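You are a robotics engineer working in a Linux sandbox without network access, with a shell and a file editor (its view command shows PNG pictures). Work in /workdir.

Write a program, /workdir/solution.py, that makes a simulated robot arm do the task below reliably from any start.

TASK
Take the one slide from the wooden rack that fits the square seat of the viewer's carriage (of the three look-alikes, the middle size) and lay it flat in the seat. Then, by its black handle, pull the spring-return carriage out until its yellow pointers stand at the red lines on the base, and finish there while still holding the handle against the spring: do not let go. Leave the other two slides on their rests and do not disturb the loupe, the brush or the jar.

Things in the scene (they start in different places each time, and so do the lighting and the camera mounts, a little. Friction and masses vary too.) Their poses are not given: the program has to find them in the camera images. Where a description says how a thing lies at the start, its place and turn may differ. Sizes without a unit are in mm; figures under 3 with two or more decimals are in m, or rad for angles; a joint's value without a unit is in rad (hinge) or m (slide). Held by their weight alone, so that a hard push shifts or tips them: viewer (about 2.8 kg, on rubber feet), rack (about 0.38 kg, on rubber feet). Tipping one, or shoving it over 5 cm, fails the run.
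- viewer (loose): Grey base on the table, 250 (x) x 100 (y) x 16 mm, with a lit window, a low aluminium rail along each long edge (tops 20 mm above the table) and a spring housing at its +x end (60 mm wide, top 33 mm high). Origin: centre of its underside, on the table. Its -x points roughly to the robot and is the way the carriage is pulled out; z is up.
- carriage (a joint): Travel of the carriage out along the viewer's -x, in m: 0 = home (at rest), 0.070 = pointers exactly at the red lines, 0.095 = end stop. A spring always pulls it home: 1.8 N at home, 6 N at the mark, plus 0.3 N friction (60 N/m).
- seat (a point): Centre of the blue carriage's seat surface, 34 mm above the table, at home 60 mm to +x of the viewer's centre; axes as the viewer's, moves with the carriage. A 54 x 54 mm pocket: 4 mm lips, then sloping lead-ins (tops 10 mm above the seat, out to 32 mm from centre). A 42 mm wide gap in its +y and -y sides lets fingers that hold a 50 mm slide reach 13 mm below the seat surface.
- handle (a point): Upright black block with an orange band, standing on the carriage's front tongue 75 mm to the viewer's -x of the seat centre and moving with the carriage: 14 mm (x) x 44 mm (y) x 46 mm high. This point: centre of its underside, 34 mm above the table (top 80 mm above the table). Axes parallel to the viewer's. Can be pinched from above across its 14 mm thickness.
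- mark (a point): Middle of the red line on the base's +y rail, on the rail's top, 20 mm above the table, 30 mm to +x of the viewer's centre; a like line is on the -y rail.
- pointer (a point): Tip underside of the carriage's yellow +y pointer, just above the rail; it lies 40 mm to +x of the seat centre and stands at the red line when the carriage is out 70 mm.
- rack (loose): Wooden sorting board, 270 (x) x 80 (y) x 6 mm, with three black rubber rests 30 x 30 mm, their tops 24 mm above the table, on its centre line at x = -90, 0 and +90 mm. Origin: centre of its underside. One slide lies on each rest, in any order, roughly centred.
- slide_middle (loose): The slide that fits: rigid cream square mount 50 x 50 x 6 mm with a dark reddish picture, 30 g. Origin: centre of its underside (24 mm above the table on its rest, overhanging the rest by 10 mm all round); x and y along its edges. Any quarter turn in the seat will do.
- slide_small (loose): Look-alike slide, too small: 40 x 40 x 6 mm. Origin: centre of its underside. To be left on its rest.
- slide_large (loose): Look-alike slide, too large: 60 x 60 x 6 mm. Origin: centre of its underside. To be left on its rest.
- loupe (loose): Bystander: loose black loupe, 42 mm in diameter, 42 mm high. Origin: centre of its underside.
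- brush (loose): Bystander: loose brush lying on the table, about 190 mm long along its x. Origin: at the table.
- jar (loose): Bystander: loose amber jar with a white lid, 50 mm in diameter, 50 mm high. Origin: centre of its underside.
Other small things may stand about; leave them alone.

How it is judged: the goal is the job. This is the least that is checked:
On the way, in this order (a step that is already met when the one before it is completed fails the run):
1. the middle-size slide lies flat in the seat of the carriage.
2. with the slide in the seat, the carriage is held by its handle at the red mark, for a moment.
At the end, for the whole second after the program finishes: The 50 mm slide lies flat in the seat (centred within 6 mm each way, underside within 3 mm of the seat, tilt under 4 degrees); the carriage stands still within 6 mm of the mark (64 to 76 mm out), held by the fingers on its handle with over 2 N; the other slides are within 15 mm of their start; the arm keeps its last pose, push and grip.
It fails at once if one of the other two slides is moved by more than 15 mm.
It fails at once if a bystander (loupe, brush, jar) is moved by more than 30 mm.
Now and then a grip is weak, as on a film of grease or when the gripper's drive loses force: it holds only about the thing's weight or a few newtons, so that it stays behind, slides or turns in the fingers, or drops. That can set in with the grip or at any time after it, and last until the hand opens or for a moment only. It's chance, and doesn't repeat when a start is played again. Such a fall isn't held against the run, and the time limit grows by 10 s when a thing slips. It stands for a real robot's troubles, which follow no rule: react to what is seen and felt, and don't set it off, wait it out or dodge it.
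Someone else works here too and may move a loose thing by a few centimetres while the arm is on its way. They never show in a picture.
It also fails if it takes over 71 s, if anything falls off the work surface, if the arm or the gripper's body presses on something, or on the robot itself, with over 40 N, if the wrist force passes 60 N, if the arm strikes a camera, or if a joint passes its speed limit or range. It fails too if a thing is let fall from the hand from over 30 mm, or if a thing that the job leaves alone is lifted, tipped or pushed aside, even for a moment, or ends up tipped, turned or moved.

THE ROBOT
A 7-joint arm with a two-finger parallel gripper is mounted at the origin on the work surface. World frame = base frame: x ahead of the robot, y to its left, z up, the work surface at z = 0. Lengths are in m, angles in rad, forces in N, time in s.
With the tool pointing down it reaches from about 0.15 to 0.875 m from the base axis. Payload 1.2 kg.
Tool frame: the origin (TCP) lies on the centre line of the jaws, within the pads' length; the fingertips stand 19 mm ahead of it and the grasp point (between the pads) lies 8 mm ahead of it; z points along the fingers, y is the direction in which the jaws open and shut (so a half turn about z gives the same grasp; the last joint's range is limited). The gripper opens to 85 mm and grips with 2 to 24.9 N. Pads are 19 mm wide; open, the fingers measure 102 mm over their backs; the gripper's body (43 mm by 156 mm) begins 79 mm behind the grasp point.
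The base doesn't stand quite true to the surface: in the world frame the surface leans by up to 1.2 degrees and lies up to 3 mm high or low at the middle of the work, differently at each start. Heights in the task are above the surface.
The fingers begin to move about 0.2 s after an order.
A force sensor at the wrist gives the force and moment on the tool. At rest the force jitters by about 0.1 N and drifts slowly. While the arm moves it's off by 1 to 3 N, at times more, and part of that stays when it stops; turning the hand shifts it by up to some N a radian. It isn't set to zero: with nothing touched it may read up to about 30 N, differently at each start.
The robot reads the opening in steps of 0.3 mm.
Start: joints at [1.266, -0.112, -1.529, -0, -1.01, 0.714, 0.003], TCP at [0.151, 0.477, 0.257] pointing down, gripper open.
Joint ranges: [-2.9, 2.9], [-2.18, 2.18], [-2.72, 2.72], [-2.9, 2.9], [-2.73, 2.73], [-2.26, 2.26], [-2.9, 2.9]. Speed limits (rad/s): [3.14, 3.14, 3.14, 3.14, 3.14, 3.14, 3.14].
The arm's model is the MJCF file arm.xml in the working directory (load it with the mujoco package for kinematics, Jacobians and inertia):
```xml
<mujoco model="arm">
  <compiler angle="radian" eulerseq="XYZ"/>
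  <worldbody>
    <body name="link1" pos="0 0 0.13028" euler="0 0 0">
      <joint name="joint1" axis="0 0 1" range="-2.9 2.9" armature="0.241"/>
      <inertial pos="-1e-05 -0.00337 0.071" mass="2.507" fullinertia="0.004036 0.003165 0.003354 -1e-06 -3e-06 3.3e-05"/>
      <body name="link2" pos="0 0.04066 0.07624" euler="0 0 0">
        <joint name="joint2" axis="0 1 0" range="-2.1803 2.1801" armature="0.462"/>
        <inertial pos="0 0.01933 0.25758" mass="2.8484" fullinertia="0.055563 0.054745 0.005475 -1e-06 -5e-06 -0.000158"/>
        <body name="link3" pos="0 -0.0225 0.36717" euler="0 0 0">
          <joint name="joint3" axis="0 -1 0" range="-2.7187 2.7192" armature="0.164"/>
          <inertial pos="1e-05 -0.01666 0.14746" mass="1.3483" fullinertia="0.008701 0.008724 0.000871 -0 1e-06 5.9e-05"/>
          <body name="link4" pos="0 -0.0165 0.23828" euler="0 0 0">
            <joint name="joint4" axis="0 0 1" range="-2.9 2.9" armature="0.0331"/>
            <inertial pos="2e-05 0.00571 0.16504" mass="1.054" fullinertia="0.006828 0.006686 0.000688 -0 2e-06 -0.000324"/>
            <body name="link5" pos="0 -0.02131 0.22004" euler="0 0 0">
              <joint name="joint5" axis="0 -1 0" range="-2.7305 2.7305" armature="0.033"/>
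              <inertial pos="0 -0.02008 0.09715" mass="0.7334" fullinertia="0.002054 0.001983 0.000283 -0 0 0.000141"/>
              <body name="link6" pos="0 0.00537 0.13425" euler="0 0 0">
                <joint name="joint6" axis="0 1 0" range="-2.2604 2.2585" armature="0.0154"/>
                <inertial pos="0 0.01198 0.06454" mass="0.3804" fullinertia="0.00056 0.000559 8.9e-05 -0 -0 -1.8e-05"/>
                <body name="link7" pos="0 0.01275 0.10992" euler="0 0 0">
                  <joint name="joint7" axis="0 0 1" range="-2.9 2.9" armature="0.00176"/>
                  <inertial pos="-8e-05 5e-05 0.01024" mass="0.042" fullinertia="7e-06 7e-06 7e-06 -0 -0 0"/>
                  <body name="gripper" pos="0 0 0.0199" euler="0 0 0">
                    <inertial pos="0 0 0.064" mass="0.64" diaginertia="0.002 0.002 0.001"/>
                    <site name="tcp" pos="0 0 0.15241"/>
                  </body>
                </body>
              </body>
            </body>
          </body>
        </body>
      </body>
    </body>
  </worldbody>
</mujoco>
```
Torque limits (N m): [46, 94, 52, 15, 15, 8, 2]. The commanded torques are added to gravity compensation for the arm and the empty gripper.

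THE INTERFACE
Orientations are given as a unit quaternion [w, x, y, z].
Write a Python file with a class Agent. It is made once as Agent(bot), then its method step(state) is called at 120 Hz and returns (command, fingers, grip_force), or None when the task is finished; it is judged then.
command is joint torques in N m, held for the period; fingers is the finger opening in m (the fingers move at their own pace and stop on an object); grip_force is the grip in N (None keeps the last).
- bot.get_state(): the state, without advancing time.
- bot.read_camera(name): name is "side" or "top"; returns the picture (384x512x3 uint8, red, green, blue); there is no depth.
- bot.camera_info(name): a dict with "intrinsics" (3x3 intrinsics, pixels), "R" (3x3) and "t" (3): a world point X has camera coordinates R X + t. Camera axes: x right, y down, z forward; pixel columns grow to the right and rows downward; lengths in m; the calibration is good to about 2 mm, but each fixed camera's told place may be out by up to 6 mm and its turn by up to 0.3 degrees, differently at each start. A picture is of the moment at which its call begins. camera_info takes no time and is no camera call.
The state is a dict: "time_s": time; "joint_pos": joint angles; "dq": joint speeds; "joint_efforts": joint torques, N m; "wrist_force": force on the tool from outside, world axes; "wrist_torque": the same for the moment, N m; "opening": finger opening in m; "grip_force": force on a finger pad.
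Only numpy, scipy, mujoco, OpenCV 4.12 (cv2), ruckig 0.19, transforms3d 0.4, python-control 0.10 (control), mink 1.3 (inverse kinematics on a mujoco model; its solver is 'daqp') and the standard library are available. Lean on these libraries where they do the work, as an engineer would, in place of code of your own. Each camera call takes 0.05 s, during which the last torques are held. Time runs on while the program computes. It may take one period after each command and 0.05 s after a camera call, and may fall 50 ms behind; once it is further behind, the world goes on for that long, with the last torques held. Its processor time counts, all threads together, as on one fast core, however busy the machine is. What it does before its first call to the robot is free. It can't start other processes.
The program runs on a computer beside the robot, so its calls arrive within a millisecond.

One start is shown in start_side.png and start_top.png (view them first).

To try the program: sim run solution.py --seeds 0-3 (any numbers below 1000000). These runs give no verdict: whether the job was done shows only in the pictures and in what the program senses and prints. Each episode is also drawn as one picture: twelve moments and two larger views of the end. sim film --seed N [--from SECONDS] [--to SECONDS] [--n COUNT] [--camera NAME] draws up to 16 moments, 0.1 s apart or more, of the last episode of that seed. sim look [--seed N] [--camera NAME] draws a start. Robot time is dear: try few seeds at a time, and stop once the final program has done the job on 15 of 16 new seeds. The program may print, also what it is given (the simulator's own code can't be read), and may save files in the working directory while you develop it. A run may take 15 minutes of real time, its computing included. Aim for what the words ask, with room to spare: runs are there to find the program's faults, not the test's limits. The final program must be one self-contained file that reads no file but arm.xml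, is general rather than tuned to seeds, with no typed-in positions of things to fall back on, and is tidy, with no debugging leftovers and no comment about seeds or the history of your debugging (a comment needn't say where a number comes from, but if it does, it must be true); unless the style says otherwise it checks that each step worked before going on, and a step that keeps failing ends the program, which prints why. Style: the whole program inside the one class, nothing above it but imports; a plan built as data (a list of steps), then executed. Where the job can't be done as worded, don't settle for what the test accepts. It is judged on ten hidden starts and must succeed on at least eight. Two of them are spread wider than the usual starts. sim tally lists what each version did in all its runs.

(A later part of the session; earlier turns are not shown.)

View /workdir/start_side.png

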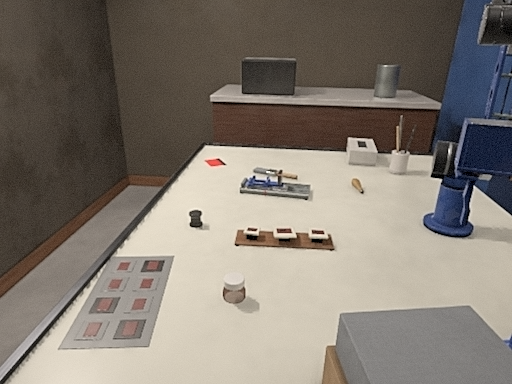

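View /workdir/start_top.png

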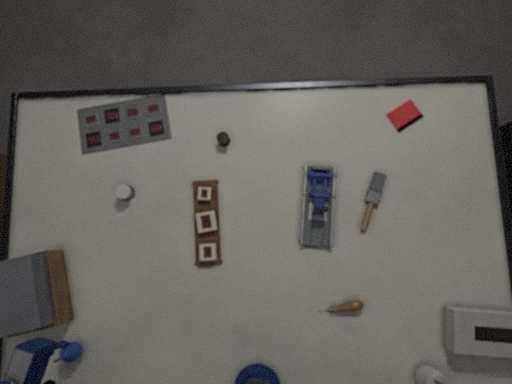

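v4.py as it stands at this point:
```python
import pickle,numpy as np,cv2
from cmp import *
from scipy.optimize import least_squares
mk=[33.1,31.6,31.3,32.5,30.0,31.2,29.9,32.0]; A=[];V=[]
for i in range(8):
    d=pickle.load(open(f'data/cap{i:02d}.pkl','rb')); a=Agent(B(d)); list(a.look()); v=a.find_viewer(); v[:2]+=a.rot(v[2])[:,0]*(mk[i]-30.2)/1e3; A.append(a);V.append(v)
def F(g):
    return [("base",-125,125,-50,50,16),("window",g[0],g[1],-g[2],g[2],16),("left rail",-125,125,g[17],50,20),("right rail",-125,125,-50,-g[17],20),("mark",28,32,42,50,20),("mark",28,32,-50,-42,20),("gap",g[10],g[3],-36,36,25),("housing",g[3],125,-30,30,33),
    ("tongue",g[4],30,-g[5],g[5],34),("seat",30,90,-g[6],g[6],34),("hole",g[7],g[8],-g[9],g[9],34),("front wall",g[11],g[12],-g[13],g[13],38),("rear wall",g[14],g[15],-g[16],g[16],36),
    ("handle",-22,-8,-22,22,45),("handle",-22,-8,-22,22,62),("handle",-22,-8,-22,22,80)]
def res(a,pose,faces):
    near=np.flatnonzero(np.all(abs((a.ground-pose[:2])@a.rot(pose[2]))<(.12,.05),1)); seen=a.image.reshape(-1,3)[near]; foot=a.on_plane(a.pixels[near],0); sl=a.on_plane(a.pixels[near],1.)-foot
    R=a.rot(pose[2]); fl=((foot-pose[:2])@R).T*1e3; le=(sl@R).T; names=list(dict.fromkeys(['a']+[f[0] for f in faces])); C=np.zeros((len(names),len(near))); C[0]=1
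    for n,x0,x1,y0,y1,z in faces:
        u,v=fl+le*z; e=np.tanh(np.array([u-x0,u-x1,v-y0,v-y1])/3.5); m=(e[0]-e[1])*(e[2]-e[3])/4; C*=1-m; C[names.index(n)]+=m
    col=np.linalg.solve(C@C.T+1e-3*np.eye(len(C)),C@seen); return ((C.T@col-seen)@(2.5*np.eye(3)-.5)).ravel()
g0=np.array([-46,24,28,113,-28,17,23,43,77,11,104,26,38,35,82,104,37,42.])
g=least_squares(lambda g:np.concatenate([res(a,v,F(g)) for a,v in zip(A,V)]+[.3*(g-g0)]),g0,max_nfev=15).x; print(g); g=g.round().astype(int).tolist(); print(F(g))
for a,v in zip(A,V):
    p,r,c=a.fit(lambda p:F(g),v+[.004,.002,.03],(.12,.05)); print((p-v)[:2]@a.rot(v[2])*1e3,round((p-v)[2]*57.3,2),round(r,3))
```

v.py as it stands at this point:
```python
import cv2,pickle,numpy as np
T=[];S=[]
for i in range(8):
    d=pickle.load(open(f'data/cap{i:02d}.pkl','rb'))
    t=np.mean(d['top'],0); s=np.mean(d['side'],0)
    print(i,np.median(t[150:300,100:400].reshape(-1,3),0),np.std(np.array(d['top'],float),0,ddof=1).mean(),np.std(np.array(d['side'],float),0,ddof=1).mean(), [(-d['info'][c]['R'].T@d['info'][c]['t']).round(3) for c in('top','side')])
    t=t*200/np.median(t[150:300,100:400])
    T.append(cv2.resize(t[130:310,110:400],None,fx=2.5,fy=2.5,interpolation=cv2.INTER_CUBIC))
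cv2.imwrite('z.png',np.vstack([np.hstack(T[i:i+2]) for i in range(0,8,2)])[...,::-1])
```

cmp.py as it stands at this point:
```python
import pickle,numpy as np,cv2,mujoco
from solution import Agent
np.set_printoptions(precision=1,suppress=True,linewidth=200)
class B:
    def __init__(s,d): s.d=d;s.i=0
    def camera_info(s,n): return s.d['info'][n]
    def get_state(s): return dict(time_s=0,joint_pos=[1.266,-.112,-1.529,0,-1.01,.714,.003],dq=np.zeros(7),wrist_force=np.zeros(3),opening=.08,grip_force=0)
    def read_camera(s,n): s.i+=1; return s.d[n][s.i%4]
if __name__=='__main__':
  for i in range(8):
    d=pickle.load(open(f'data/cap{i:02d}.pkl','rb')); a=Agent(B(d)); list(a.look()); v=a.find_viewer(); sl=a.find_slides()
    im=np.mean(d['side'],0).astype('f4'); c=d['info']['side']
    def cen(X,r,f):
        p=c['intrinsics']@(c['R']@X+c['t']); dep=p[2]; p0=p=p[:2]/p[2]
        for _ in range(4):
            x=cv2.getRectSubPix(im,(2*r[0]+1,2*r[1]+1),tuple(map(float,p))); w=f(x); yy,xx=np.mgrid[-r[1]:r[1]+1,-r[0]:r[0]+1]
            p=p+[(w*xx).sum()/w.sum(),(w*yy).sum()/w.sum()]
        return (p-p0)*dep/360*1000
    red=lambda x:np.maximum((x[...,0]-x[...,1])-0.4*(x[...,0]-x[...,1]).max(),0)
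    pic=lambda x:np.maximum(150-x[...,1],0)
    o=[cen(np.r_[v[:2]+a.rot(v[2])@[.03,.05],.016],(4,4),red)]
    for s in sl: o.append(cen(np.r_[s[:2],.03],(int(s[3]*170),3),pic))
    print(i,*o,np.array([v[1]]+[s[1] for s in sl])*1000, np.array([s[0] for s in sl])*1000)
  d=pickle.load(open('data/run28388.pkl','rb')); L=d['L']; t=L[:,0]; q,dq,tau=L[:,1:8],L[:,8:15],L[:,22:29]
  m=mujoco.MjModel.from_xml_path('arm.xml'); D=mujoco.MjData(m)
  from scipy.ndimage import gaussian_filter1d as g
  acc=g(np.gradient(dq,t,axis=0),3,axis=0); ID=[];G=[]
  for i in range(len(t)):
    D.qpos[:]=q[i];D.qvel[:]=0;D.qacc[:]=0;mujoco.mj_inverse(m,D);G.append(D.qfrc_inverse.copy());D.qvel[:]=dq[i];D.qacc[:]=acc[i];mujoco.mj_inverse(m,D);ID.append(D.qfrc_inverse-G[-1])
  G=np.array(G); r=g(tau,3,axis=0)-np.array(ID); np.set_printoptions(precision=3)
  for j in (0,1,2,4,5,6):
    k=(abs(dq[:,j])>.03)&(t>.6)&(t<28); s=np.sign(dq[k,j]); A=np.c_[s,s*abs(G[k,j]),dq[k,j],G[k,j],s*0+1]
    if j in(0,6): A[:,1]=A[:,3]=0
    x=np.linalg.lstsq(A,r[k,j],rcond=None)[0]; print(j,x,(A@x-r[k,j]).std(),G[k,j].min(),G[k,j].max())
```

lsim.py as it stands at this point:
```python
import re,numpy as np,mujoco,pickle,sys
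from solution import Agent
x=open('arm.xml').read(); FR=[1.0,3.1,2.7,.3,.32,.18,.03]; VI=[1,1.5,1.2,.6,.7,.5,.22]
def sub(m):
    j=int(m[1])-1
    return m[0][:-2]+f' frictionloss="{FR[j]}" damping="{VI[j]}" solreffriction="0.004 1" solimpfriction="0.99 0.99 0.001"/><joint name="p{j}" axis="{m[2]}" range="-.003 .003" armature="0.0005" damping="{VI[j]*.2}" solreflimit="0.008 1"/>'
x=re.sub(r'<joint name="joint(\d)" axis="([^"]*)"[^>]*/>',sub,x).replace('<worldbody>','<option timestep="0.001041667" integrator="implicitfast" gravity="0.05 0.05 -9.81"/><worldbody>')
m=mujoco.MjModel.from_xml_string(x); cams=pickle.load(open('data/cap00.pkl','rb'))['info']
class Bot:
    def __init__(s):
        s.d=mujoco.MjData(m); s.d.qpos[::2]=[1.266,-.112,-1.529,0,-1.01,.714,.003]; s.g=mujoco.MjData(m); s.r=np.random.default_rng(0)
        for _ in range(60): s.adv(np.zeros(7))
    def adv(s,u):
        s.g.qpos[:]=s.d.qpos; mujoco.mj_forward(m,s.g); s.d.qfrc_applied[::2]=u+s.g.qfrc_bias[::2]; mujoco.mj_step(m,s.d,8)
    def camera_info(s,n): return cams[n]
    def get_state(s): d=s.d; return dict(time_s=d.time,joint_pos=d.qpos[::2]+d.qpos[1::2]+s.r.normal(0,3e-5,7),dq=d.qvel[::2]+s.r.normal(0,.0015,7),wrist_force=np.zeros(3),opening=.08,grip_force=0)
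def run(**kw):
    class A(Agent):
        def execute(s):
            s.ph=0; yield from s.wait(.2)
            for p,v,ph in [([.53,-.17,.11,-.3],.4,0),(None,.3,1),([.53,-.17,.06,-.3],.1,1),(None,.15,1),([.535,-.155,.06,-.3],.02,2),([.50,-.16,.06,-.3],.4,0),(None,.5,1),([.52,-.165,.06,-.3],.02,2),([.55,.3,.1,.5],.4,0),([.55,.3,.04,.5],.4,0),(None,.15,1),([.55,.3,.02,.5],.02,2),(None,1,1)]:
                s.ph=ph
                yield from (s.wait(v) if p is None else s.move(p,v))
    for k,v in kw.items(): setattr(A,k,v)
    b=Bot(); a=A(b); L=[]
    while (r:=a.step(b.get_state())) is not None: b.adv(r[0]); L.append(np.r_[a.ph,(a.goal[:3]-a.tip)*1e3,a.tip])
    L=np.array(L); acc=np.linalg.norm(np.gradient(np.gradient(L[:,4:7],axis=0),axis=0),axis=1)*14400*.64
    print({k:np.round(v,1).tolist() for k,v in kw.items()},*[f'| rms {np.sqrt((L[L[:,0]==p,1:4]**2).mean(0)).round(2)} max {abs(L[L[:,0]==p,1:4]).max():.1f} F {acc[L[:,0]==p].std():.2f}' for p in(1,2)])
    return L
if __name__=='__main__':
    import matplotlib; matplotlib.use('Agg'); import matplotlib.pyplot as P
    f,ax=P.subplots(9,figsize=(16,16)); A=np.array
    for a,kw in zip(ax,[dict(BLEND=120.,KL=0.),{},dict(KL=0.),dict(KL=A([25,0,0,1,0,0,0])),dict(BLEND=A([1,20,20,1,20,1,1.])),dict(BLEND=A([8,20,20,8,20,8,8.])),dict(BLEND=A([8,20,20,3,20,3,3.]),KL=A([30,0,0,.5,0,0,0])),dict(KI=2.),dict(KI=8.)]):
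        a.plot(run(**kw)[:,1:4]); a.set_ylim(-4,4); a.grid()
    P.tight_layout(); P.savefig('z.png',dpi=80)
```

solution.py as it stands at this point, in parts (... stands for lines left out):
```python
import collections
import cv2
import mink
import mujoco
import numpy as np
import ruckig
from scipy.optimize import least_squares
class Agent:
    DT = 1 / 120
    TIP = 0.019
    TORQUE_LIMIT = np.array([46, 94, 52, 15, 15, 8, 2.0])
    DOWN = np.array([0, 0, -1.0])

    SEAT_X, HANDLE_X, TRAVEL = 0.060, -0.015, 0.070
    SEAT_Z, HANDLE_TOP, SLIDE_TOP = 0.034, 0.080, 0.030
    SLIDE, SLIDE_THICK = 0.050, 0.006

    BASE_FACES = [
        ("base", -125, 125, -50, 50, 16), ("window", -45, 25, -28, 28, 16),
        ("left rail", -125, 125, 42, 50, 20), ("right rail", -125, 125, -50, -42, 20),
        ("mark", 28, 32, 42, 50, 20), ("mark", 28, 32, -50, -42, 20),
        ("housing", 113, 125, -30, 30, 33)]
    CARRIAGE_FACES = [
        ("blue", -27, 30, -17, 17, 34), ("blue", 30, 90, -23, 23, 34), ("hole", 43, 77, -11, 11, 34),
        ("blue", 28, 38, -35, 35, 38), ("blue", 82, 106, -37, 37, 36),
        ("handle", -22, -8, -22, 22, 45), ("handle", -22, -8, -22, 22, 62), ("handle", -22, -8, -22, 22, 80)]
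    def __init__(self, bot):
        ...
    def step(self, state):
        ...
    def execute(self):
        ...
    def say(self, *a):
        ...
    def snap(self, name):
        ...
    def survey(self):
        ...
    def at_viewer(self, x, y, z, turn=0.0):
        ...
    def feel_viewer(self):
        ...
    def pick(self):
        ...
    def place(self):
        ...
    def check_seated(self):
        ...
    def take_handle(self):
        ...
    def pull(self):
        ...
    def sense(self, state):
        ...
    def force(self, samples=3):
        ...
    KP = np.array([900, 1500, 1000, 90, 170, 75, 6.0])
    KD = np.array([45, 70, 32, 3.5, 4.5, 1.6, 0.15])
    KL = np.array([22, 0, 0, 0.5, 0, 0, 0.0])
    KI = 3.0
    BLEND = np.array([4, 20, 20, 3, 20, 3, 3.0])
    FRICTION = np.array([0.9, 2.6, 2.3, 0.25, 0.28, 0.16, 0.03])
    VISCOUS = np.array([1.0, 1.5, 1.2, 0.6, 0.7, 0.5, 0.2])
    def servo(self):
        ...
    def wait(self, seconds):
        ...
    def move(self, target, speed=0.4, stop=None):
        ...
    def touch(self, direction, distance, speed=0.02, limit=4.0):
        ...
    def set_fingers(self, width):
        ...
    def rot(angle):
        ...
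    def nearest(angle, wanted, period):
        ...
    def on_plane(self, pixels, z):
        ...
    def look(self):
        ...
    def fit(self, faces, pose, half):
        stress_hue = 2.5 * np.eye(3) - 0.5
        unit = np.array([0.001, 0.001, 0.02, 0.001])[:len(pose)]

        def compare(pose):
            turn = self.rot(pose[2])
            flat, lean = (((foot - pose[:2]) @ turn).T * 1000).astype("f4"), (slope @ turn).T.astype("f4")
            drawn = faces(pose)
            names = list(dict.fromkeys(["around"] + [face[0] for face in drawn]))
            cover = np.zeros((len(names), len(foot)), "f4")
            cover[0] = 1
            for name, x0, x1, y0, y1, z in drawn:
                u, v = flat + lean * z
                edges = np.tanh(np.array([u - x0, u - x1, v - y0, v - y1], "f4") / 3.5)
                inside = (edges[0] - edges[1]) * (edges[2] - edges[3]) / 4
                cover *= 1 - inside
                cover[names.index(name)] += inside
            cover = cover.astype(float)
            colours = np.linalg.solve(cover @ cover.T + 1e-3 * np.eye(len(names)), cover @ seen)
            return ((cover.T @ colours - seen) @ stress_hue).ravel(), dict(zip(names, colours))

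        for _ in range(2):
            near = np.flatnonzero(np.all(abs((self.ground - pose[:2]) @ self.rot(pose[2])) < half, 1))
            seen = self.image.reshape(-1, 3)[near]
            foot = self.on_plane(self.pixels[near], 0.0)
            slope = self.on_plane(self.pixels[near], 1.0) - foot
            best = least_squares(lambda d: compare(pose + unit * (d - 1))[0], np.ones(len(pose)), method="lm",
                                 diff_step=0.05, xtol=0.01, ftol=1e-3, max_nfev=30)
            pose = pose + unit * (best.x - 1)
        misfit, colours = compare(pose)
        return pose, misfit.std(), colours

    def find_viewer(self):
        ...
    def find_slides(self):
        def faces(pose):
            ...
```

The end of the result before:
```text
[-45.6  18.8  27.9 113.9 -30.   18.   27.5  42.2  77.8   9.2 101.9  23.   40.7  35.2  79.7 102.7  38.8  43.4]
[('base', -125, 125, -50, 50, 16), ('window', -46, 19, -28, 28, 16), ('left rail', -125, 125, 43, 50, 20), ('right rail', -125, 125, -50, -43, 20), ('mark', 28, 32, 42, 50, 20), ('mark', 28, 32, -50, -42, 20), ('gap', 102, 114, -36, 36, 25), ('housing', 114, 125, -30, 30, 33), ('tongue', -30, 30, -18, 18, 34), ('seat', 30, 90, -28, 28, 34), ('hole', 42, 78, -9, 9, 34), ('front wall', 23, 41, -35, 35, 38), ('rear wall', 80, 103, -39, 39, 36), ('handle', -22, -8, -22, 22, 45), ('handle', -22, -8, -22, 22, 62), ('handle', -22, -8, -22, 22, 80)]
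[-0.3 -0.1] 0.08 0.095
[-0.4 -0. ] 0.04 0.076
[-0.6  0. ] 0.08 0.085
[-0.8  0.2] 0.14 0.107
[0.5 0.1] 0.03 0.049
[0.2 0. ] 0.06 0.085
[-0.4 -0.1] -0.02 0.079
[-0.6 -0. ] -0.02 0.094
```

```bash
cd /workdir; cp solution.py v1.py; cat > solution.py <<'E'
import collections

import cv2
import mink
import mujoco
import numpy as np
import ruckig
from scipy.optimize import least_squares


class Agent:
    """Lays the middle-size slide in the viewer's seat and holds the carriage out at the mark.

    The top camera finds the viewer and the slides. Feeling the handle and the seat with the fingers
    takes out that camera's offset and the unknown table height. While the arm hides things from above,
    the side camera tells whether they have been moved.

    Steps are generators that yield once per control period. A hand pose is (x, y, z, yaw) of the point
    between the fingertips with the tool pointing down; the jaws open across the yaw direction.
    """

    class Fault(Exception):
        """A step did not work."""

    Step = collections.namedtuple("Step", "name action resume_at")
    MAX_TRIES = 4

    # Hand.
    TIP = 0.019
    PAD_HALF_WIDTH = 0.0095
    FIRM_GRIP, LIGHT_GRIP = 20.0, 4.0
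    DOWN = np.array([0.0, 0.0, -1.0])

    # Things: x along the viewer with the carriage at home, heights above the table.
    SEAT_X, SEAT_Z = 0.060, 0.034
    HANDLE_X, HANDLE_TOP, HANDLE_THICK, HANDLE_WIDTH = -0.015, 0.080, 0.014, 0.044
    TRAVEL, SPRING_AT_MARK = 0.070, 6.0
    SLIDE_SIZE, SLIDE_THICK, SLIDE_TOP = 0.050, 0.006, 0.030

    # The viewer from above, in painting order: (colour class, x0, x1, y0, y1, height), mm.
    VIEWER_FACES = [
        ("base", -125, 125, -50, 50, 16), ("window", -46, 19, -28, 28, 16),
        ("left rail", -125, 125, 43, 50, 20), ("right rail", -125, 125, -50, -43, 20),
        ("mark", 28, 32, 42, 50, 20), ("mark", 28, 32, -50, -42, 20),
        ("gap", 102, 114, -36, 36, 25), ("housing", 114, 125, -30, 30, 33),
        ("tongue", -30, 30, -18, 18, 34), ("front wall", 23, 41, -35, 35, 38), ("rear wall", 80, 103, -39, 39, 36),
        ("seat", 35, 85, -26, 26, 36), ("opening", 43, 77, -10, 10, 36),
        ("handle", -22, -8, -22, 22, 45), ("handle", -22, -8, -22, 22, 62), ("handle", -22, -8, -22, 22, 80)]

    # Joint servo.
    DT = 1 / 120
    TORQUE_LIMIT = np.array([46, 94, 52, 15, 15, 8, 2.0])
    STIFFNESS = np.array([900, 1700, 1100, 90, 170, 75, 6.0])
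    MOTOR_DAMPING = np.array([45, 70, 32, 3.5, 4.5, 1.6, 0.15])
    LINK_DAMPING = np.array([22, 0, 0, 0.5, 0, 0, 0.0])
    INTEGRAL_RATE = 3.0
    ENCODER_BLEND = np.array([4, 20, 20, 3, 20, 3, 10.0])
    DRY_FRICTION = np.array([0.85, 1.55, 1.1, 0.22, 0.18, 0.15, 0.03])
    LOAD_FRICTION = 0.09
    VISCOUS_FRICTION = np.array([1.0, 1.5, 1.2, 0.6, 0.7, 0.5, 0.2])
    CREEP_RATE = np.array([0, 8, 8, 0, 4, 0, 0.0])

    def __init__(self, bot):
        cv2.setNumThreads(1)
        self.bot = bot
        self.plan = [
            self.Step("look", self.first_look, resume_at="look"),
            self.Step("feel for the seat", self.feel_for_seat, resume_at="feel for the seat"),
            self.Step("pick the slide", self.pick_slide, resume_at="pick the slide"),
            self.Step("carry the slide", self.carry_slide, resume_at="pick the slide"),
            self.Step("lay the slide", self.lay_slide, resume_at="pick the slide"),
            self.Step("check the slide", self.check_slide, resume_at="pick the slide"),
            self.Step("take the handle", self.take_handle, resume_at="take the handle"),
            self.Step("pull to the mark", self.pull_to_mark, resume_at="take the handle"),
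        ]

        self.model = mujoco.MjModel.from_xml_path("arm.xml")
        self.data = mujoco.MjData(self.model)
        self.reference = mink.Configuration(self.model)
        self.tool_task = mink.FrameTask("tcp", "site", position_cost=1.0, orientation_cost=0.5, gain=0.5)
        self.posture_task = mink.PostureTask(self.model, cost=1e-3, gain=0.01)

        self.cams = {name: bot.camera_info(name) for name in ("top", "side")}
        self.eye = -self.cams["top"]["R"].T @ self.cams["top"]["t"]
        self.pixels = np.stack(np.meshgrid(np.arange(512), np.arange(384)), -1).reshape(-1, 2)
        self.ground = self.on_plane(self.pixels, 0.025)
        self.in_reach = ((np.linalg.norm(self.ground, axis=1) < 0.875) & (self.ground[:, 0] > 0.2)).reshape(384, 512)
        self.top_image = self.side_image = None

        self.viewer = self.slide = None         # as the top camera sees them: (x, y, yaw) and (x, y, yaw, size)
        self.other_slides = []
        self.camera_offset = np.zeros(2)        # felt place of the viewer less its seen place
        self.seat_z = self.SEAT_Z
        self.reach_under = 0.0                  # how far the fingertips reach below the held slide
        self.home_x = self.free_force = None    # the handle's home, and the force reading before it was taken

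        state = bot.get_state()
        self.time, self.q, self.dq = state["time_s"], np.array(state["joint_pos"]), np.zeros(7)
        self.q_motor = self.q.copy()
        self.forces = collections.deque(maxlen=30)
        self.sense(state)
        self.reference.update(self.q)
        self.posture_task.set_target(self.q)
        self.goal = np.r_[self.tip, np.arctan2(-self.tool[0, 1], self.tool[1, 1])]
        self.dq_reference, self.integral = np.zeros(7), np.zeros(7)
        self.coasting = False
        self.fingers, self.grip = self.opening, self.FIRM_GRIP
        self.runner = self.execute()

    def step(self, state):
        self.sense(state)
        try:
            next(self.runner)
        except StopIteration:
            return None
        return self.servo(), self.fingers, self.grip

    def execute(self):
        """Works through the plan. After a fault it looks again and resumes where the failed step says."""
        names = [step.name for step in self.plan]
        faults = collections.Counter()
        index, must_look = 0, False
        while index < len(self.plan):
            step = self.plan[index]
            try:
                if must_look:
                    yield from self.look_again()
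                yield from step.action()
            except self.Fault as fault:
                faults[step.name] += 1
                self.report(f"{step.name}: {fault}")
                if faults[step.name] >= self.MAX_TRIES:
                    self.report(f"giving up: '{step.name}' keeps failing")
                    return
                index, must_look = names.index(step.resume_at), True
            else:
                index, must_look = index + 1, False

    def report(self, text):
        print(f"{self.time:5.1f} s  {text}")

    def require(self, condition, complaint):
        if not condition:
            raise self.Fault(complaint)

    # ------------------------------------------------------------------ the steps

    def first_look(self):
        yield from self.look()
        self.require(self.slide is not None and len(self.other_slides) == 2, "the three slides were not all seen")

    def feel_for_seat(self):
        """Touches the handle's side and front, then the seat's floor."""
        along, across = self.viewer_axes()
        level, above = self.HANDLE_TOP - 0.018, self.HANDLE_TOP + 0.022
        self.fingers = 0.080
        yield from self.approach_viewer(self.HANDLE_X, above)
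        yield from self.move(self.at_viewer(self.HANDLE_X, level), speed=0.08, limit=7.0)
        spot = yield from self.touch(across, 0.040, "the handle's side")
        self.camera_offset += across[:2] * (self.in_viewer(spot)[1] - (self.opening - self.HANDLE_WIDTH) / 2)

        front = self.HANDLE_X - self.HANDLE_THICK / 2 - self.PAD_HALF_WIDTH
        yield from self.move(self.at_viewer(self.HANDLE_X, level))
        yield from self.move(self.at_viewer(front - 0.016, level))
        yield from self.set_fingers(0.028)
        spot = yield from self.touch(along, 0.040, "the handle's front")
        self.camera_offset += along[:2] * (self.in_viewer(spot)[0] - front)

        yield from self.move(self.at_viewer(front - 0.008, level))
        yield from self.move(self.at_viewer(front - 0.008, above))
        yield from self.move(self.at_viewer(self.SEAT_X, above))
        yield from self.move(self.at_viewer(self.SEAT_X, self.SEAT_Z + 0.014))
        seat_z = (yield from self.touch(self.DOWN, 0.028, "the seat"))[2]
        yield from self.move(self.at_viewer(self.SEAT_X, seat_z + 0.030))
        self.require(not (yield from self.has_shifted(self.viewer_outline())), "the viewer moved while it was felt")
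        self.require(np.linalg.norm(self.camera_offset) < 0.025, "touch and sight disagree")
        self.seat_z = seat_z
        self.report(f"seat felt {np.round(1000 * self.camera_offset, 1)} mm from where it was seen, "
                    f"at height {1000 * seat_z:.1f} mm")

    def pick_slide(self):
        """Feels for the slide's top with shut fingers, then grips it by its edges and lifts it."""
        if self.holds(self.SLIDE_SIZE):
            return
        self.fingers = 0.0
        for _ in range(2):
            self.require(self.slide is not None, "the slide is nowhere to be seen")
            xy, yaw = self.slide[:2] + self.camera_offset, self.grasp_yaw()
            yield from self.travel([*xy, self.seat_z + 0.018, yaw])
            if not (yield from self.follow_shift(self.slide_outline)):
                break
        top = (yield from self.touch(self.DOWN, 0.070, "the slide"))[2]
        xy = (xy + self.parallax(self.slide, top - self.SLIDE_TOP)
              - self.parallax(self.viewer, self.seat_z - self.SEAT_Z))
        yield from self.move([*xy, top + 0.008, yaw])
        yield from self.set_fingers(0.070)
        self.require(not (yield from self.has_shifted(self.slide_outline())), "the slide has moved")

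        floor = yield from self.probe(self.DOWN, 0.020)
        if floor is not None:
            self.require(floor[2] < top - 0.003, "the fingers cannot get down beside the slide")
            yield from self.move([*xy, floor[2] + 0.0007, yaw])
        self.require((yield from self.grasp(self.SLIDE_SIZE)), f"no hold on the slide ({self.describe_grip()})")
        self.reach_under = top - self.SLIDE_THICK - self.tip[2]
        yield from self.move([*xy, self.carry_z(), yaw], speed=0.12)
        self.require(self.holds(self.SLIDE_SIZE), f"the slide stayed behind ({self.describe_grip()})")
        self.report("slide picked")

    def carry_slide(self):
        yield from self.approach_viewer(self.SEAT_X, self.carry_z(), keep=self.SLIDE_SIZE)

    def lay_slide(self):
        """Lowers the slide in a light grip, so that the lead-ins can shift and level it, and lets go."""
        seated = self.seat_z - self.reach_under
        self.grip = self.LIGHT_GRIP
        yield from self.probe(self.DOWN, self.goal[2] - seated - 0.012, speed=0.05, limit=9.0)
        yield from self.probe(self.DOWN, self.goal[2] - seated + 0.002, limit=9.0)
        self.require(self.tip[2] < seated + 0.015, "something is in the way above the seat")
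        self.report(f"slide let go {1000 * (self.tip[2] - seated):.1f} mm above the seat")
        yield from self.set_fingers(0.066)
        yield from self.move(self.at_viewer(self.SEAT_X, self.seat_z + 0.020), speed=0.1)

    def check_slide(self):
        """Presses on the slide: it is flat in the seat if its top is one thickness above the seat."""
        yield from self.set_fingers(0.0)
        top = (yield from self.touch(self.DOWN, 0.022, "the slide in the seat"))[2]
        proud = top - self.seat_z - self.SLIDE_THICK
        self.require(abs(proud) < 0.0015, f"the slide is not seated, its top is {1000 * proud:.1f} mm off")
        self.report(f"slide seated, its top is {1000 * proud:.1f} mm off")

    def take_handle(self):
        """Pinches the handle and presses it against its home stop, from where the travel is measured."""
        turn = np.copysign(np.pi / 2, np.arctan2(self.viewer[1], self.viewer[0]) - self.viewer[2])
        yield from self.rise(self.over_handle_z())
        self.fingers = 0.045
        yield from self.approach_viewer(self.HANDLE_X, self.over_handle_z(), turn)
        yield from self.move(self.at_viewer(self.HANDLE_X, self.seat_z + 0.020, turn), speed=0.08, limit=7.0)
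        yield from self.wait(0.15)
        self.free_force = self.force(10)
        self.require((yield from self.grasp(self.HANDLE_THICK)), f"no hold on the handle ({self.describe_grip()})")
        spot = yield from self.touch(self.viewer_axes()[0], 0.020, "the home stop")
        self.home_x = self.in_viewer(spot)[0]

    def pull_to_mark(self):
        """Pulls the carriage out and checks that it stays there; a failing grip is taken afresh at home."""
        for _ in range(self.MAX_TRIES):
            yield from self.slide_carriage(self.TRAVEL, stop=lambda: not self.holds_firmly(self.HANDLE_THICK))
            steady_since, deadline = self.time, self.time + 3.0
            while self.holds_firmly(self.HANDLE_THICK) and self.time < deadline:
                yield
                out = self.home_x - self.in_viewer(self.tip)[0]
                pull = (self.force(20) - self.free_force) @ self.viewer_axes()[0]
                if abs(out - self.TRAVEL) > 0.0015 or abs(pull - self.SPRING_AT_MARK) > 3.0:
                    steady_since = self.time
                elif self.time - steady_since > 0.6:
                    self.report(f"done: carriage held {1000 * out:.1f} mm out against {pull:.1f} N")
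                    return
            self.report(f"the carriage is not held at the mark ({self.describe_grip()})")
            yield from self.slide_carriage(0.0)
            yield from self.set_fingers(0.030)
            self.require((yield from self.grasp(self.HANDLE_THICK)), f"the handle was lost ({self.describe_grip()})")
        raise self.Fault("the carriage cannot be held at the mark")

    # ------------------------------------------------------------------ parts of steps

    def look_again(self):
        """Lets go of anything but the slide, draws the arm back out of both cameras' way and looks."""
        if self.home_x is not None:
            yield from self.slide_carriage(0.0)
            self.home_x = None
        if self.holds(self.SLIDE_SIZE):
            self.grip = self.FIRM_GRIP
        elif self.opening > 0.005:
            yield from self.set_fingers(min(self.opening + 0.012, 0.080))
        yield from self.rise(self.over_handle_z())
        xy = self.goal[:2] * 0.28 / np.linalg.norm(self.goal[:2])
        yield from self.move([*xy, *self.goal[2:]])
        yield from self.wait(0.15)
        yield from self.look()

    def follow_shift(self, outline):
        """Looks again if the side camera shows a change at a thing. Says whether the arm left for that."""
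        if not (yield from self.has_shifted(outline)):
            return False
        self.report("something has been moved: looking again")
        yield from self.look_again()
        return True

    def approach_viewer(self, x, z, turn=0.0, keep=None):
        for _ in range(3):
            yield from self.travel(self.at_viewer(x, z, turn), keep)
            if not (yield from self.follow_shift(self.viewer_outline())):
                return
        raise self.Fault("the viewer keeps moving")

    def travel(self, target, keep=None):
        """Goes up, across and down: low over the table, but clear of the handle."""
        start, end = self.in_viewer(self.goal), self.in_viewer(target)
        gap = np.linalg.norm(np.linspace(start, end, 50) - [self.HANDLE_X, 0], axis=1).min()
        level = max(self.over_handle_z() if gap < 0.068 else self.carry_z(), target[2])
        lost = (lambda: not self.holds(keep)) if keep else None
        yield from self.rise(level)
        for pose in ([*target[:2], level, target[3]], target):
            stopped = yield from self.move(pose, speed=0.3 if keep else 0.45, stop=lost)
            self.require(not stopped, f"the slide was lost on the way ({self.describe_grip()})")

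    def rise(self, z):
        if self.goal[2] < z - 0.003:
            yield from self.move([*self.goal[:2], z, self.goal[3]])

    def grasp(self, width):
        """Shuts the fingers on a thing of this width, a second time if the grip feels weak."""
        self.grip = self.FIRM_GRIP
        yield from self.set_fingers(0.0)
        if not self.holds_firmly(width) and abs(self.opening - width) < 0.010:
            self.report(f"poor grip ({self.describe_grip()}): gripping again")
            yield from self.set_fingers(width + 0.016)
            yield from self.set_fingers(0.0)
        return self.holds_firmly(width)

    def slide_carriage(self, out, stop=None):
        """Moves the hand along the viewer, giving way up and down so as not to lever the viewer."""
        target = self.at_viewer(self.home_x - out, self.goal[2], self.goal[3] - self.viewer[2])
        give = 0.0
        for pose in self.path(target, 0.05):
            give = np.clip(give + 0.0015 * (self.force()[2] - self.free_force[2]) * self.DT, -0.005, 0.005)
            self.goal = pose + [0, 0, give, 0]
            yield
            if stop and stop():
                return

    def holds(self, width):
        return self.fingers < width and abs(self.opening - width) < 0.003

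    def holds_firmly(self, width):
        return self.holds(width) and self.grip_force > 0.5 * self.grip

    def describe_grip(self):
        return f"opening {1000 * self.opening:.1f} mm, grip {self.grip_force:.1f} N"

    # ------------------------------------------------------------------ geometry

    @staticmethod
    def rotation(angle):
        return np.array([[np.cos(angle), -np.sin(angle)], [np.sin(angle), np.cos(angle)]])

    @staticmethod
    def nearest(angle, wanted, period):
        """The angle, give or take whole periods, that is nearest the wanted one."""
        return wanted + (angle - wanted + period / 2) % period - period / 2

    def viewer_axes(self):
        return np.c_[self.rotation(self.viewer[2]).T, [0, 0]]

    def at_viewer(self, x, z, turn=0.0):
        """The hand pose on the viewer's centre line."""
        return np.r_[self.viewer[:2] + self.camera_offset + x * self.viewer_axes()[0, :2], z, self.viewer[2] + turn]

    def in_viewer(self, point):
        return (np.array(point[:2]) - self.viewer[:2] - self.camera_offset) @ self.rotation(self.viewer[2])

    def carry_z(self):
        return self.seat_z + 0.034

    def over_handle_z(self):
        return self.seat_z - self.SEAT_Z + self.HANDLE_TOP + 0.014

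    def parallax(self, seen, higher):
        """What to add to a seen place when the thing proves higher than was assumed."""
        return (self.eye[:2] - seen[:2]) * higher / self.eye[2]

    def grasp_yaw(self):
        """The slide's quarter turn that leaves room for the fingers."""
        xy, yaw = self.slide[:2], self.viewer[2]
        if np.all(abs(self.in_viewer(xy + self.camera_offset)) < [0.125, 0.050]):
            return self.nearest(self.slide[2], yaw, np.pi / 2)
        turns = [self.nearest(self.slide[2] + quarter, yaw, np.pi) for quarter in (0, np.pi / 2)]

        def clutter(turn):
            spots = xy + np.outer([-0.044, -0.036, 0.036, 0.044], self.rotation(turn)[:, 1])
            columns, rows = self.project("top", np.c_[spots, np.full(4, 0.015)]).astype(int).T
            unlike_table = abs(self.top_image[np.clip(rows, 0, 383), np.clip(columns, 0, 511)] - 1).mean()
            gap = min([np.linalg.norm(spots - other[:2], axis=1).min() for other in self.other_slides], default=1.0)
            return unlike_table + 50 * max(0.085 - gap, 0) + 0.05 * abs(turn - yaw)

        if len(self.other_slides) == 2:
            first, second = (other[:2] for other in self.other_slides)
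            row = np.arctan2(*(second - first)[::-1])
            if np.all(abs((xy - (first + second) / 2) @ self.rotation(row)) < [0.16, 0.02]):
                return self.nearest(self.slide[2], self.nearest(row, yaw, np.pi), np.pi / 2)
        return min(turns, key=clutter)

    # ------------------------------------------------------------------ motion

    def sense(self, state):
        q, dq = np.array(state["joint_pos"]), np.array(state["dq"])
        dt = max(state["time_s"] - self.time, self.DT)
        # The angles are the links' and the speeds the motors', with backlash between them.
        # Servoing an estimate of the motor angle keeps the joints from rattling across that gap.
        self.dq_link = (q - self.q) / dt
        self.q_motor += (dq + self.dq) / 2 * dt
        self.q_motor += (q - self.q_motor) * np.minimum(self.ENCODER_BLEND * dt, 1)
        self.time, self.q, self.dq = state["time_s"], q, dq
        self.opening, self.grip_force = state["opening"], state["grip_force"]
        self.forces.append(np.array(state["wrist_force"]))
        self.data.qpos[:] = q
        mujoco.mj_forward(self.model, self.data)
        self.tool = self.data.site("tcp").xmat.reshape(3, 3)
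        self.tip = self.data.site("tcp").xpos + self.TIP * self.tool[:, 2]

    def force(self, samples=3):
        return np.mean(list(self.forces)[-samples:], 0)

    def servo(self):
        """Joint torques that track the goal pose."""
        error = self.reference.q - self.q_motor
        spring = self.STIFFNESS * error
        friction = self.DRY_FRICTION + self.LOAD_FRICTION * abs(self.data.qfrc_bias)
        if self.coasting:
            # These torques are held through a camera call: leave the standing still to the joints' friction.
            self.coasting = False
            load = spring + self.integral
            return load - np.clip(load, -friction, friction)

        c, s = np.cos(self.goal[3]), np.sin(self.goal[3])
        turn = mink.SO3.from_matrix(np.array([[-c, -s, 0], [-s, c, 0], [0, 0, -1.0]]))
        self.tool_task.set_target(mink.SE3.from_rotation_and_translation(turn, self.goal[:3] - self.TIP * self.DOWN))
        dq = mink.solve_ik(self.reference, [self.tool_task, self.posture_task], self.DT, "daqp", damping=1e-9)
        ddq = np.clip((dq - self.dq_reference) / self.DT, -8, 8)
        self.dq_reference = dq = self.dq_reference + ddq * self.DT
        self.reference.integrate_inplace(dq, self.DT)

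        inertial = np.zeros(7)
        mujoco.mj_mulM(self.model, self.data, inertial, ddq)
        drag = friction * np.tanh((dq + self.CREEP_RATE * error) / 0.005) + self.VISCOUS_FRICTION * dq
        damping = self.MOTOR_DAMPING * (dq - self.dq) + self.LINK_DAMPING * (dq - self.dq_link)
        self.integral = np.clip(self.integral + self.INTEGRAL_RATE * spring * self.DT,
                                -0.3 * self.TORQUE_LIMIT, 0.3 * self.TORQUE_LIMIT)
        return np.clip(inertial + drag + spring + damping + self.integral, -self.TORQUE_LIMIT, self.TORQUE_LIMIT)

    def wait(self, seconds):
        end = self.time + seconds
        while self.time < end:
            yield

    def path(self, target, speed):
        """The poses, a period apart, of a straight, jerk-limited move from the goal to the target."""
        request = ruckig.InputParameter(4)
        request.current_position, request.target_position = list(self.goal), list(target)
        request.max_velocity = [speed] * 3 + [1.6]
        request.max_acceleration = [1.0] * 3 + [5.0]
        request.max_jerk = [8.0] * 3 + [40.0]
        request.synchronization = ruckig.Synchronization.Phase
        trajectory = ruckig.Trajectory(4)
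        ruckig.Ruckig(4).calculate(request, trajectory)
        for t in np.arange(self.DT, trajectory.duration + self.DT, self.DT):
            yield np.array(trajectory.at_time(min(t, trajectory.duration))[0])

    def move(self, target, speed=0.45, limit=15.0, stop=None):
        """A move in free space: a sudden force is a fault. Says whether `stop` cut it short."""
        for self.goal in self.path(target, speed):
            previous = self.reference.q
            yield
            bumped = np.linalg.norm(self.force(5) - np.mean(list(self.forces)[:10], 0)) > limit
            if bumped or (stop and stop()):
                yield from self.brake()
                self.require(not bumped, "the hand bumped into something")
                return True
        return False

    def brake(self):
        velocity = self.hand_velocity()
        for share in np.linspace(1, 0, 2 + int(np.linalg.norm(velocity) / (2.0 * self.DT))):
            self.goal = self.goal + np.r_[velocity * share * self.DT, 0]
            yield

    def hand_velocity(self):
        jacobian = np.zeros((3, 7))
        mujoco.mj_jacSite(self.model, self.data, jacobian, None, self.model.site("tcp").id)
        return jacobian @ self.dq_reference

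    def probe(self, direction, distance, speed=0.025, limit=4.0):
        """Creeps on until something pushes back. Gives the fingertips' place then, or None."""
        yield from self.wait(0.15)
        free_force, free_integral = self.force(10), self.integral
        for self.goal in self.path(self.goal + np.r_[direction * distance, 0], speed):
            yield
            if (free_force - self.force()) @ direction > limit:
                self.integral = free_integral
                return self.tip
        return None

    def touch(self, direction, distance, what):
        spot = yield from self.probe(direction, distance)
        self.require(spot is not None, f"{what} was not felt")
        return spot

    def set_fingers(self, width):
        """Orders an opening and waits until the fingers are there or stand still."""
        self.fingers = width
        yield from self.wait(0.25)
        since, last = self.time, self.opening
        while self.time - since < 0.12 and abs(self.opening - width) > 0.001:
            yield
            if abs(self.opening - last) > 0.0005:
                since, last = self.time, self.opening

    # ------------------------------------------------------------------ vision

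    def project(self, camera, points):
        cam = self.cams[camera]
        seen = (points @ cam["R"].T + cam["t"]) @ cam["intrinsics"].T
        return seen[:, :2] / seen[:, 2:]

    def on_plane(self, pixels, z):
        """Where the top camera's rays through these pixels pass the height z."""
        cam = self.cams["top"]
        rays = np.c_[pixels, np.ones(len(pixels))] @ np.linalg.inv(cam["intrinsics"]).T @ cam["R"]
        return self.eye[:2] + rays[:, :2] / rays[:, 2:] * (z - self.eye[2])

    @staticmethod
    def box(half_x, half_y, z0, z1):
        return np.array([[x, y, z] for x in (-half_x, half_x) for y in (-half_y, half_y) for z in (z0, z1)])

    def silhouette(self, camera, boxes):
        mask = np.zeros((384, 512), np.uint8)
        for corners in boxes:
            cv2.fillConvexPoly(mask, cv2.convexHull(np.round(self.project(camera, corners)).astype(np.int32)), 1)
        return mask > 0

    def hand_mask(self, camera):
        """The pixels that the fingers, the gripper's body and the wrist may cover."""
        held = self.holds(self.SLIDE_SIZE)
        boxes = [self.box(0.032 if held else 0.020, self.opening / 2 + 0.018, -0.10, 0.008),
                 self.box(0.035, 0.090, -0.17, -0.08), self.box(0.06, 0.06, -0.45, -0.17)]
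        return self.silhouette(camera, [self.tip + corners @ self.tool.T for corners in boxes])

    def outline(self, pose, corners):
        return np.c_[pose[:2] + corners[:, :2] @ self.rotation(pose[2]).T, corners[:, 2]]

    def viewer_outline(self):
        return self.outline(self.viewer, self.box(0.135, 0.060, -0.010, 0.025))

    def slide_outline(self):
        return self.outline(self.slide, self.box(0.060, 0.060, -0.005, 0.030))

    def side_detail(self):
        """A side picture without its broad shading, so that the arm's shadow matters little."""
        grey = np.log(self.bot.read_camera("side")[..., 1].astype(np.float32) + 30)
        return cv2.GaussianBlur(grey, (0, 0), 0.8) - cv2.GaussianBlur(grey, (0, 0), 2.5)

    def has_shifted(self, outline):
        """Whether the side camera shows the thing in this outline elsewhere than at the last look."""
        yield from self.wait(0.1)
        self.coasting = True
        yield
        now, reach = self.side_detail(), 8
        mask = (self.silhouette("side", [outline]) & ~self.hand_mask("side")).astype(np.uint8)
        x, y, w, h = cv2.boundingRect(mask)
        if mask.sum() < 100:
            return False
        before = np.pad(self.side_image, reach)[y:y + h + 2 * reach, x:x + w + 2 * reach]
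        match = cv2.matchTemplate(before, now[y:y + h, x:x + w], cv2.TM_CCOEFF_NORMED, mask=mask[y:y + h, x:x + w])
        _, score, _, (column, row) = cv2.minMaxLoc(np.nan_to_num(match))
        return score < 0.5 or abs(column - reach) > 1 or row != reach

    def look(self):
        """Finds the viewer and the slides from above, and keeps a side picture to compare later ones with."""
        self.coasting = True
        yield
        image = np.mean([self.bot.read_camera("top") for _ in range(2)], 0, dtype=np.float32)
        self.side_image = self.side_detail()
        image /= np.median(image[self.in_reach][::7], 0)
        small = cv2.resize(image.mean(2), None, fx=0.25, fy=0.25, interpolation=cv2.INTER_AREA)
        light = cv2.blur(cv2.morphologyEx(small, cv2.MORPH_CLOSE, np.ones((13, 13))), (7, 7))
        self.top_image = image / cv2.resize(light, image.shape[1::-1])[..., None]     # the bare table is (1, 1, 1)

        visible = self.in_reach & ~self.hand_mask("top")
        self.viewer = self.find_viewer(visible)
        slides = sorted(self.find_slides(visible), key=lambda slide: abs(slide[3] - self.SLIDE_SIZE))
        self.slide = slides.pop(0) if slides and abs(slides[0][3] - self.SLIDE_SIZE) < 0.005 else None
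        self.other_slides = slides

    def find_viewer(self, visible):
        """Starts from the blue of the carriage and fits the viewer's faces there."""
        blue = (self.top_image[..., 2] - self.top_image[..., 0] > 0.14) & visible
        _, labels, stats, _ = cv2.connectedComponentsWithStats(cv2.dilate(blue.astype(np.uint8), np.ones((21, 21))))
        for label in 1 + np.argsort(-stats[1:, cv2.CC_STAT_AREA])[:3]:
            points = self.on_plane(np.argwhere((labels == label) & blue)[:, ::-1], self.SEAT_Z)
            if len(points) < 100:
                continue
            centre, axis = points.mean(0), np.linalg.eigh(np.cov(points.T))[1][:, 1]
            axis *= np.sign(axis @ centre)
            yaws = np.arctan2(axis[1], axis[0]) + np.array([0, -0.08, 0.08, -0.16, 0.16])
            guesses = [np.r_[centre - back * self.rotation(yaw)[:, 0], yaw]
                       for yaw in yaws for back in (0.056, 0.048, 0.064, 0.040)]
            pose, misfit, colours = self.fit(lambda _: self.VIEWER_FACES, guesses, (0.12, 0.05))
            if misfit < 0.16 and colours["window"].mean() > colours["base"].mean() > colours["handle"].mean():
                return pose
        raise self.Fault("the viewer was not seen")

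    def find_slides(self, visible):
        """Starts from dark reddish patches and keeps those that fit a picture in a cream mount."""
        def faces(pose):
            half, z = 500 * pose[3], 1000 * self.SLIDE_TOP
            return [("mount", -half, half, -half, half, z),
                    ("picture", -0.68 * half, 0.68 * half, -0.46 * half, 0.46 * half, z)]

        slides = []
        for level in (0.55, 0.7, 0.45):
            dark = (self.top_image.mean(2) < level) & visible
            _, labels, stats, _ = cv2.connectedComponentsWithStats(dark.astype(np.uint8), connectivity=4)
            for label in np.flatnonzero((stats[:, cv2.CC_STAT_AREA] > 20) & (stats[:, cv2.CC_STAT_AREA] < 170)):
                patch = labels == label
                red, _, blue = self.top_image[patch].mean(0)
                points = self.on_plane(np.argwhere(patch)[:, ::-1], self.SLIDE_TOP)
                centre, (spread, axes) = points.mean(0), np.linalg.eigh(np.cov(points.T))
                known = any(np.linalg.norm(centre - slide[:2]) < 0.03 for slide in slides)
                if known or red < 1.1 * blue or spread[1] > 5 * spread[0]:
                    continue
                size = np.sqrt(12 * spread[1]) / 0.6
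                guess = np.r_[centre, np.arctan2(axes[1, 1], axes[0, 1]), size]
                pose, misfit, colours = self.fit(faces, [guess], size / 2 + 0.004)
                if (misfit < 0.1 and 0.034 < pose[3] < 0.067 and colours["mount"].min() > 0.8
                        and colours["picture"].mean() < 0.55 * colours["mount"].mean()):
                    slides.append(pose)
        return slides

    def fit(self, faces, guesses, half):
        """Fits blurred, level rectangles of unknown colours to the top picture within `half` of their centre.

        Gives the best pose (x, y, yaw and any size), the misfit and the colour of each class of face.
        """
        stress_hue = 2.5 * np.eye(3) - 0.5
        blur_mm = 3.5

        def cut_out(pose):
            near = np.flatnonzero(np.all(abs((self.ground - pose[:2]) @ self.rotation(pose[2])) < half, 1))
            foot = self.on_plane(self.pixels[near], 0.0)
            return self.top_image.reshape(-1, 3)[near], foot, self.on_plane(self.pixels[near], 1.0) - foot

        def compare(pose, seen, foot, slant):
            turn, drawn = self.rotation(pose[2]), faces(pose)
            foot, slant = (1000 * (foot - pose[:2]) @ turn).T.astype(np.float32), (slant @ turn).T.astype(np.float32)
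            names = list(dict.fromkeys(["around"] + [face[0] for face in drawn]))
            cover = np.zeros((len(names), len(seen)))
            cover[0] = 1
            for name, x0, x1, y0, y1, z in drawn:
                u, v = foot + slant * z
                edges = np.tanh(np.array([u - x0, u - x1, v - y0, v - y1], np.float32) / blur_mm)
                inside = (edges[0] - edges[1]) * (edges[2] - edges[3]) / 4
                cover *= 1 - inside
                cover[names.index(name)] += inside
            colours = np.linalg.solve(cover @ cover.T + 1e-3 * np.eye(len(names)), cover @ seen)
            return ((cover.T @ colours - seen) @ stress_hue).ravel(), dict(zip(names, colours))

        area = cut_out(guesses[0])
        pose = min(guesses, key=lambda guess: compare(guess, *area)[0].std())
        unit = np.array([0.001, 0.001, 0.02, 0.001])[:len(pose)]
        for _ in range(2):
            area = cut_out(pose)
            if len(area[0]) < 20:
                return pose, np.inf, {}
            best = least_squares(lambda x: compare(pose + unit * (x - 1), *area)[0], np.ones(len(pose)),
                                 method="lm", diff_step=0.05, xtol=0.01, ftol=1e-3, max_nfev=30)
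            pose = pose + unit * (best.x - 1)
        residuals, colours = compare(pose, *area)
        return pose, residuals.std(), colours
E
python - <<'E'
s=open('/workdir/solution.py').read()
s=s.replace("            previous = self.reference.q\n","")
s=s.replace('''        for _ in range(2):
            self.require(self.slide is not None, "the slide is nowhere to be seen")
            xy, yaw = self.slide[:2] + self.camera_offset, self.grasp_yaw()
            yield from self.travel([*xy, self.seat_z + 0.018, yaw])
            if not (yield from self.follow_shift(self.slide_outline)):
                break
''','''        self.require(self.slide is not None, "the slide is nowhere to be seen")
        xy, yaw = self.slide[:2] + self.camera_offset, self.grasp_yaw()
        yield from self.travel([*xy, self.seat_z + 0.018, yaw])
        yield from self.require_unmoved(self.slide_outline(), "the slide")
''')
s=s.replace('''self.require(not (yield from self.has_shifted(self.slide_outline())), "the slide has moved")''','''yield from self.require_unmoved(self.slide_outline(), "the slide")''')
s=s.replace('''self.require(not (yield from self.has_shifted(self.viewer_outline())), "the viewer moved while it was felt")''','''yield from self.require_unmoved(self.viewer_outline(), "the viewer")''')
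a=s.index('    def follow_shift'); b=s.index('    def travel')
s=s[:a]+'''    def approach_viewer(self, x, z, turn=0.0, keep=None):
        yield from self.travel(self.at_viewer(x, z, turn), keep)
        yield from self.require_unmoved(self.viewer_outline(), "the viewer")

'''+s[b:]
s=s.replace('''    def has_shifted(self, outline):
        """Whether the side camera shows the thing in this outline elsewhere than at the last look."""''','''    def require_unmoved(self, outline, what):
        """Checks with the side camera that the thing in this outline is where it was at the last look."""''')
s=s.replace('''        if mask.sum() < 100:
            return False''','''        if mask.sum() < 100:
            return''')
s=s.replace('''        return score < 0.5 or abs(column - reach) > 1 or row != reach''','''        self.require(score > 0.5 and abs(column - reach) <= 1 and row == reach, f"{what} has been moved")''')
s=s.replace('''        along, across = self.viewer_axes()
        level, above''','''        along, across = self.viewer_axes()
        self.camera_offset = np.zeros(2)
        level, above''')
open('/workdir/solution.py','w').write(s)
E
cat > t1.py <<'E'
import pickle,numpy as np,time,cv2
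from cmp import B
from solution import Agent
np.set_printoptions(precision=1,suppress=True,linewidth=200)
mm=cv2.minMaxLoc
def spy(m): r=mm(m); print('    ',round(r[1],2),r[3],end=''); return r
for i in range(8):
    d=pickle.load(open(f'data/cap{i:02d}.pkl','rb')); a=Agent(B(d)); t=time.process_time(); list(a.look())
    print(i,a.viewer*[1e3,1e3,57.3],a.slide*[1e3,1e3,57.3,1e3],[round(o[3]*1e3) for o in a.other_slides],round(a.grasp_yaw()*57.3),round(time.process_time()-t,2))
cv2.minMaxLoc=spy
b=B(pickle.load(open('data/cap02.pkl','rb'))); a=Agent(b); list(a.look()); a.wait=lambda s:iter(())
for n,t,q,o,top,side in pickle.load(open('data/run28388.pkl','rb'))['S']:
  for sh in (0,3):
    a.sense(dict(time_s=t,joint_pos=q,dq=np.zeros(7),wrist_force=np.zeros(3),opening=o,grip_force=0)); b.read_camera=lambda n:np.roll(side,sh,0)
    print(n,sh,end='')
    for ol in (a.viewer_outline(),a.slide_outline()):
        try: list(a.require_unmoved(ol,''))
        except a.Fault: print('!',end='')
    print()
E
OMP_NUM_THREADS=1 python t1.py
python - <<'E'
s=open('/workdir/lsim.py').read()
s=s.replace("s.d.qfrc_applied[::2]=u","m.dof_frictionloss[::2]=np.array([.9,1.75,1.2,.25,.2,.18,.034])+.1*abs(s.g.qfrc_bias[::2]); s.d.qfrc_applied[::2]=u")
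s=s[:s.index("    for a,kw in zip")]+'''    for a,kw in zip(ax,[dict(CREEP_RATE=0.),{},dict(CREEP_RATE=A([0,3,3,0,2,0,0])),dict(CREEP_RATE=A([0,20,20,0,8,0,0])),dict(CREEP_RATE=A([3,8,8,1,4,1,1])),dict(INTEGRAL_RATE=1.5)]):
        a.plot(run(**kw)[:,1:4]); a.set_ylim(-4,4); a.grid()
    P.tight_layout(); P.savefig('z.png',dpi=80)
'''
open('/workdir/lsim.py','w').write(s.replace("subplots(9,figsize=(16,16))","subplots(6,figsize=(16,11))"))
E
python lsim.py
```

```text
0 [ 582.4 -161.6    3.2] [ 626.   163.8 -175.7   50.4] [39, 61] 4 0.38
1 [599.9   5.7  17.9] [601.3 186.3 154.5  49.7] [40, 61] -25 0.34
2 [ 548.3 -178.8  -19.6] [ 555.6  359.7 -152.1   51.2] [40, 62] 28 0.42
3 [ 589.2 -111.7  -17.2] [612.8 239.7 173.2  50.5] [40, 62] -7 0.4
4 [467.1 -99.8  -4.6] [ 610.6  205.6 -163.5   49.4] [40, 61] 17 0.35
5 [ 523.6 -152.5   -9.2] [578.5 179.1 149.2  50. ] [41, 61] -31 0.54
6 [ 524.6 -111.5  -16.6] [445.7 275.9 168.   49.7] [60, 39] -12 0.42
7 [ 493.  -154.1  -10.9] [ 574.6  166.  -162.9   50.2] [39, 61] 17 0.48
over handle 0     0.99 (8, 8)     1.0 (8, 8)
over handle 3     0.99 (8, 5)!     1.0 (8, 5)!
over slide 0     0.99 (8, 8)     1.0 (8, 8)
over slide 3     0.99 (8, 5)!     1.0 (8, 5)!
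at slide 0     0.98 (8, 8)     0.99 (8, 8)
at slide 3     0.98 (8, 5)!     0.98 (8, 5)!
lifted 0     0.99 (8, 8)     0.55 (8, 8)
lifted 3     0.99 (8, 5)!     0.53 (8, 5)!
over seat 0     0.96 (8, 8)     0.49 (8, 8)!
over seat 3     0.95 (8, 5)!     0.49 (8, 5)!
released 0     0.93 (8, 8)     0.49 (8, 8)!
released 3     0.87 (8, 5)!     0.49 (8, 5)!
over handle 2 0     0.81 (8, 8)     0.49 (8, 8)!
over handle 2 3     0.81 (8, 5)!     0.49 (8, 5)!
pulled 0     0.51 (8, 8)     0.49 (8, 8)!
pulled 3     0.47 (8, 5)!     0.48 (8, 5)!
{'CREEP_RATE': 0.0} | rms [0.5  0.88 0.7 ] max 3.0 F 0.14 | rms [0.54 0.97 0.23] max 2.8 F 0.11
{} | rms [0.51 0.87 0.69] max 3.0 F 0.14 | rms [0.55 0.97 0.2 ] max 2.8 F 0.11
{'CREEP_RATE': [0, 3, 3, 0, 2, 0, 0]} | rms [0.52 0.88 0.69] max 3.0 F 0.14 | rms [0.55 0.97 0.22] max 2.8 F 0.11
{'CREEP_RATE': [0, 20, 20, 0, 8, 0, 0]} | rms [0.5  0.87 0.68] max 3.0 F 0.14 | rms [0.55 0.96 0.19] max 2.8 F 0.10
{'CREEP_RATE': [3, 8, 8, 1, 4, 1, 1]} | rms [0.52 0.85 0.69] max 2.9 F 0.14 | rms [0.55 0.95 0.2 ] max 2.7 F 0.11
{'INTEGRAL_RATE': 1.5} | rms [0.48 1.01 0.7 ] max 3.2 F 0.14 | rms [0.54 0.92 0.22] max 2.6 F 0.10
```

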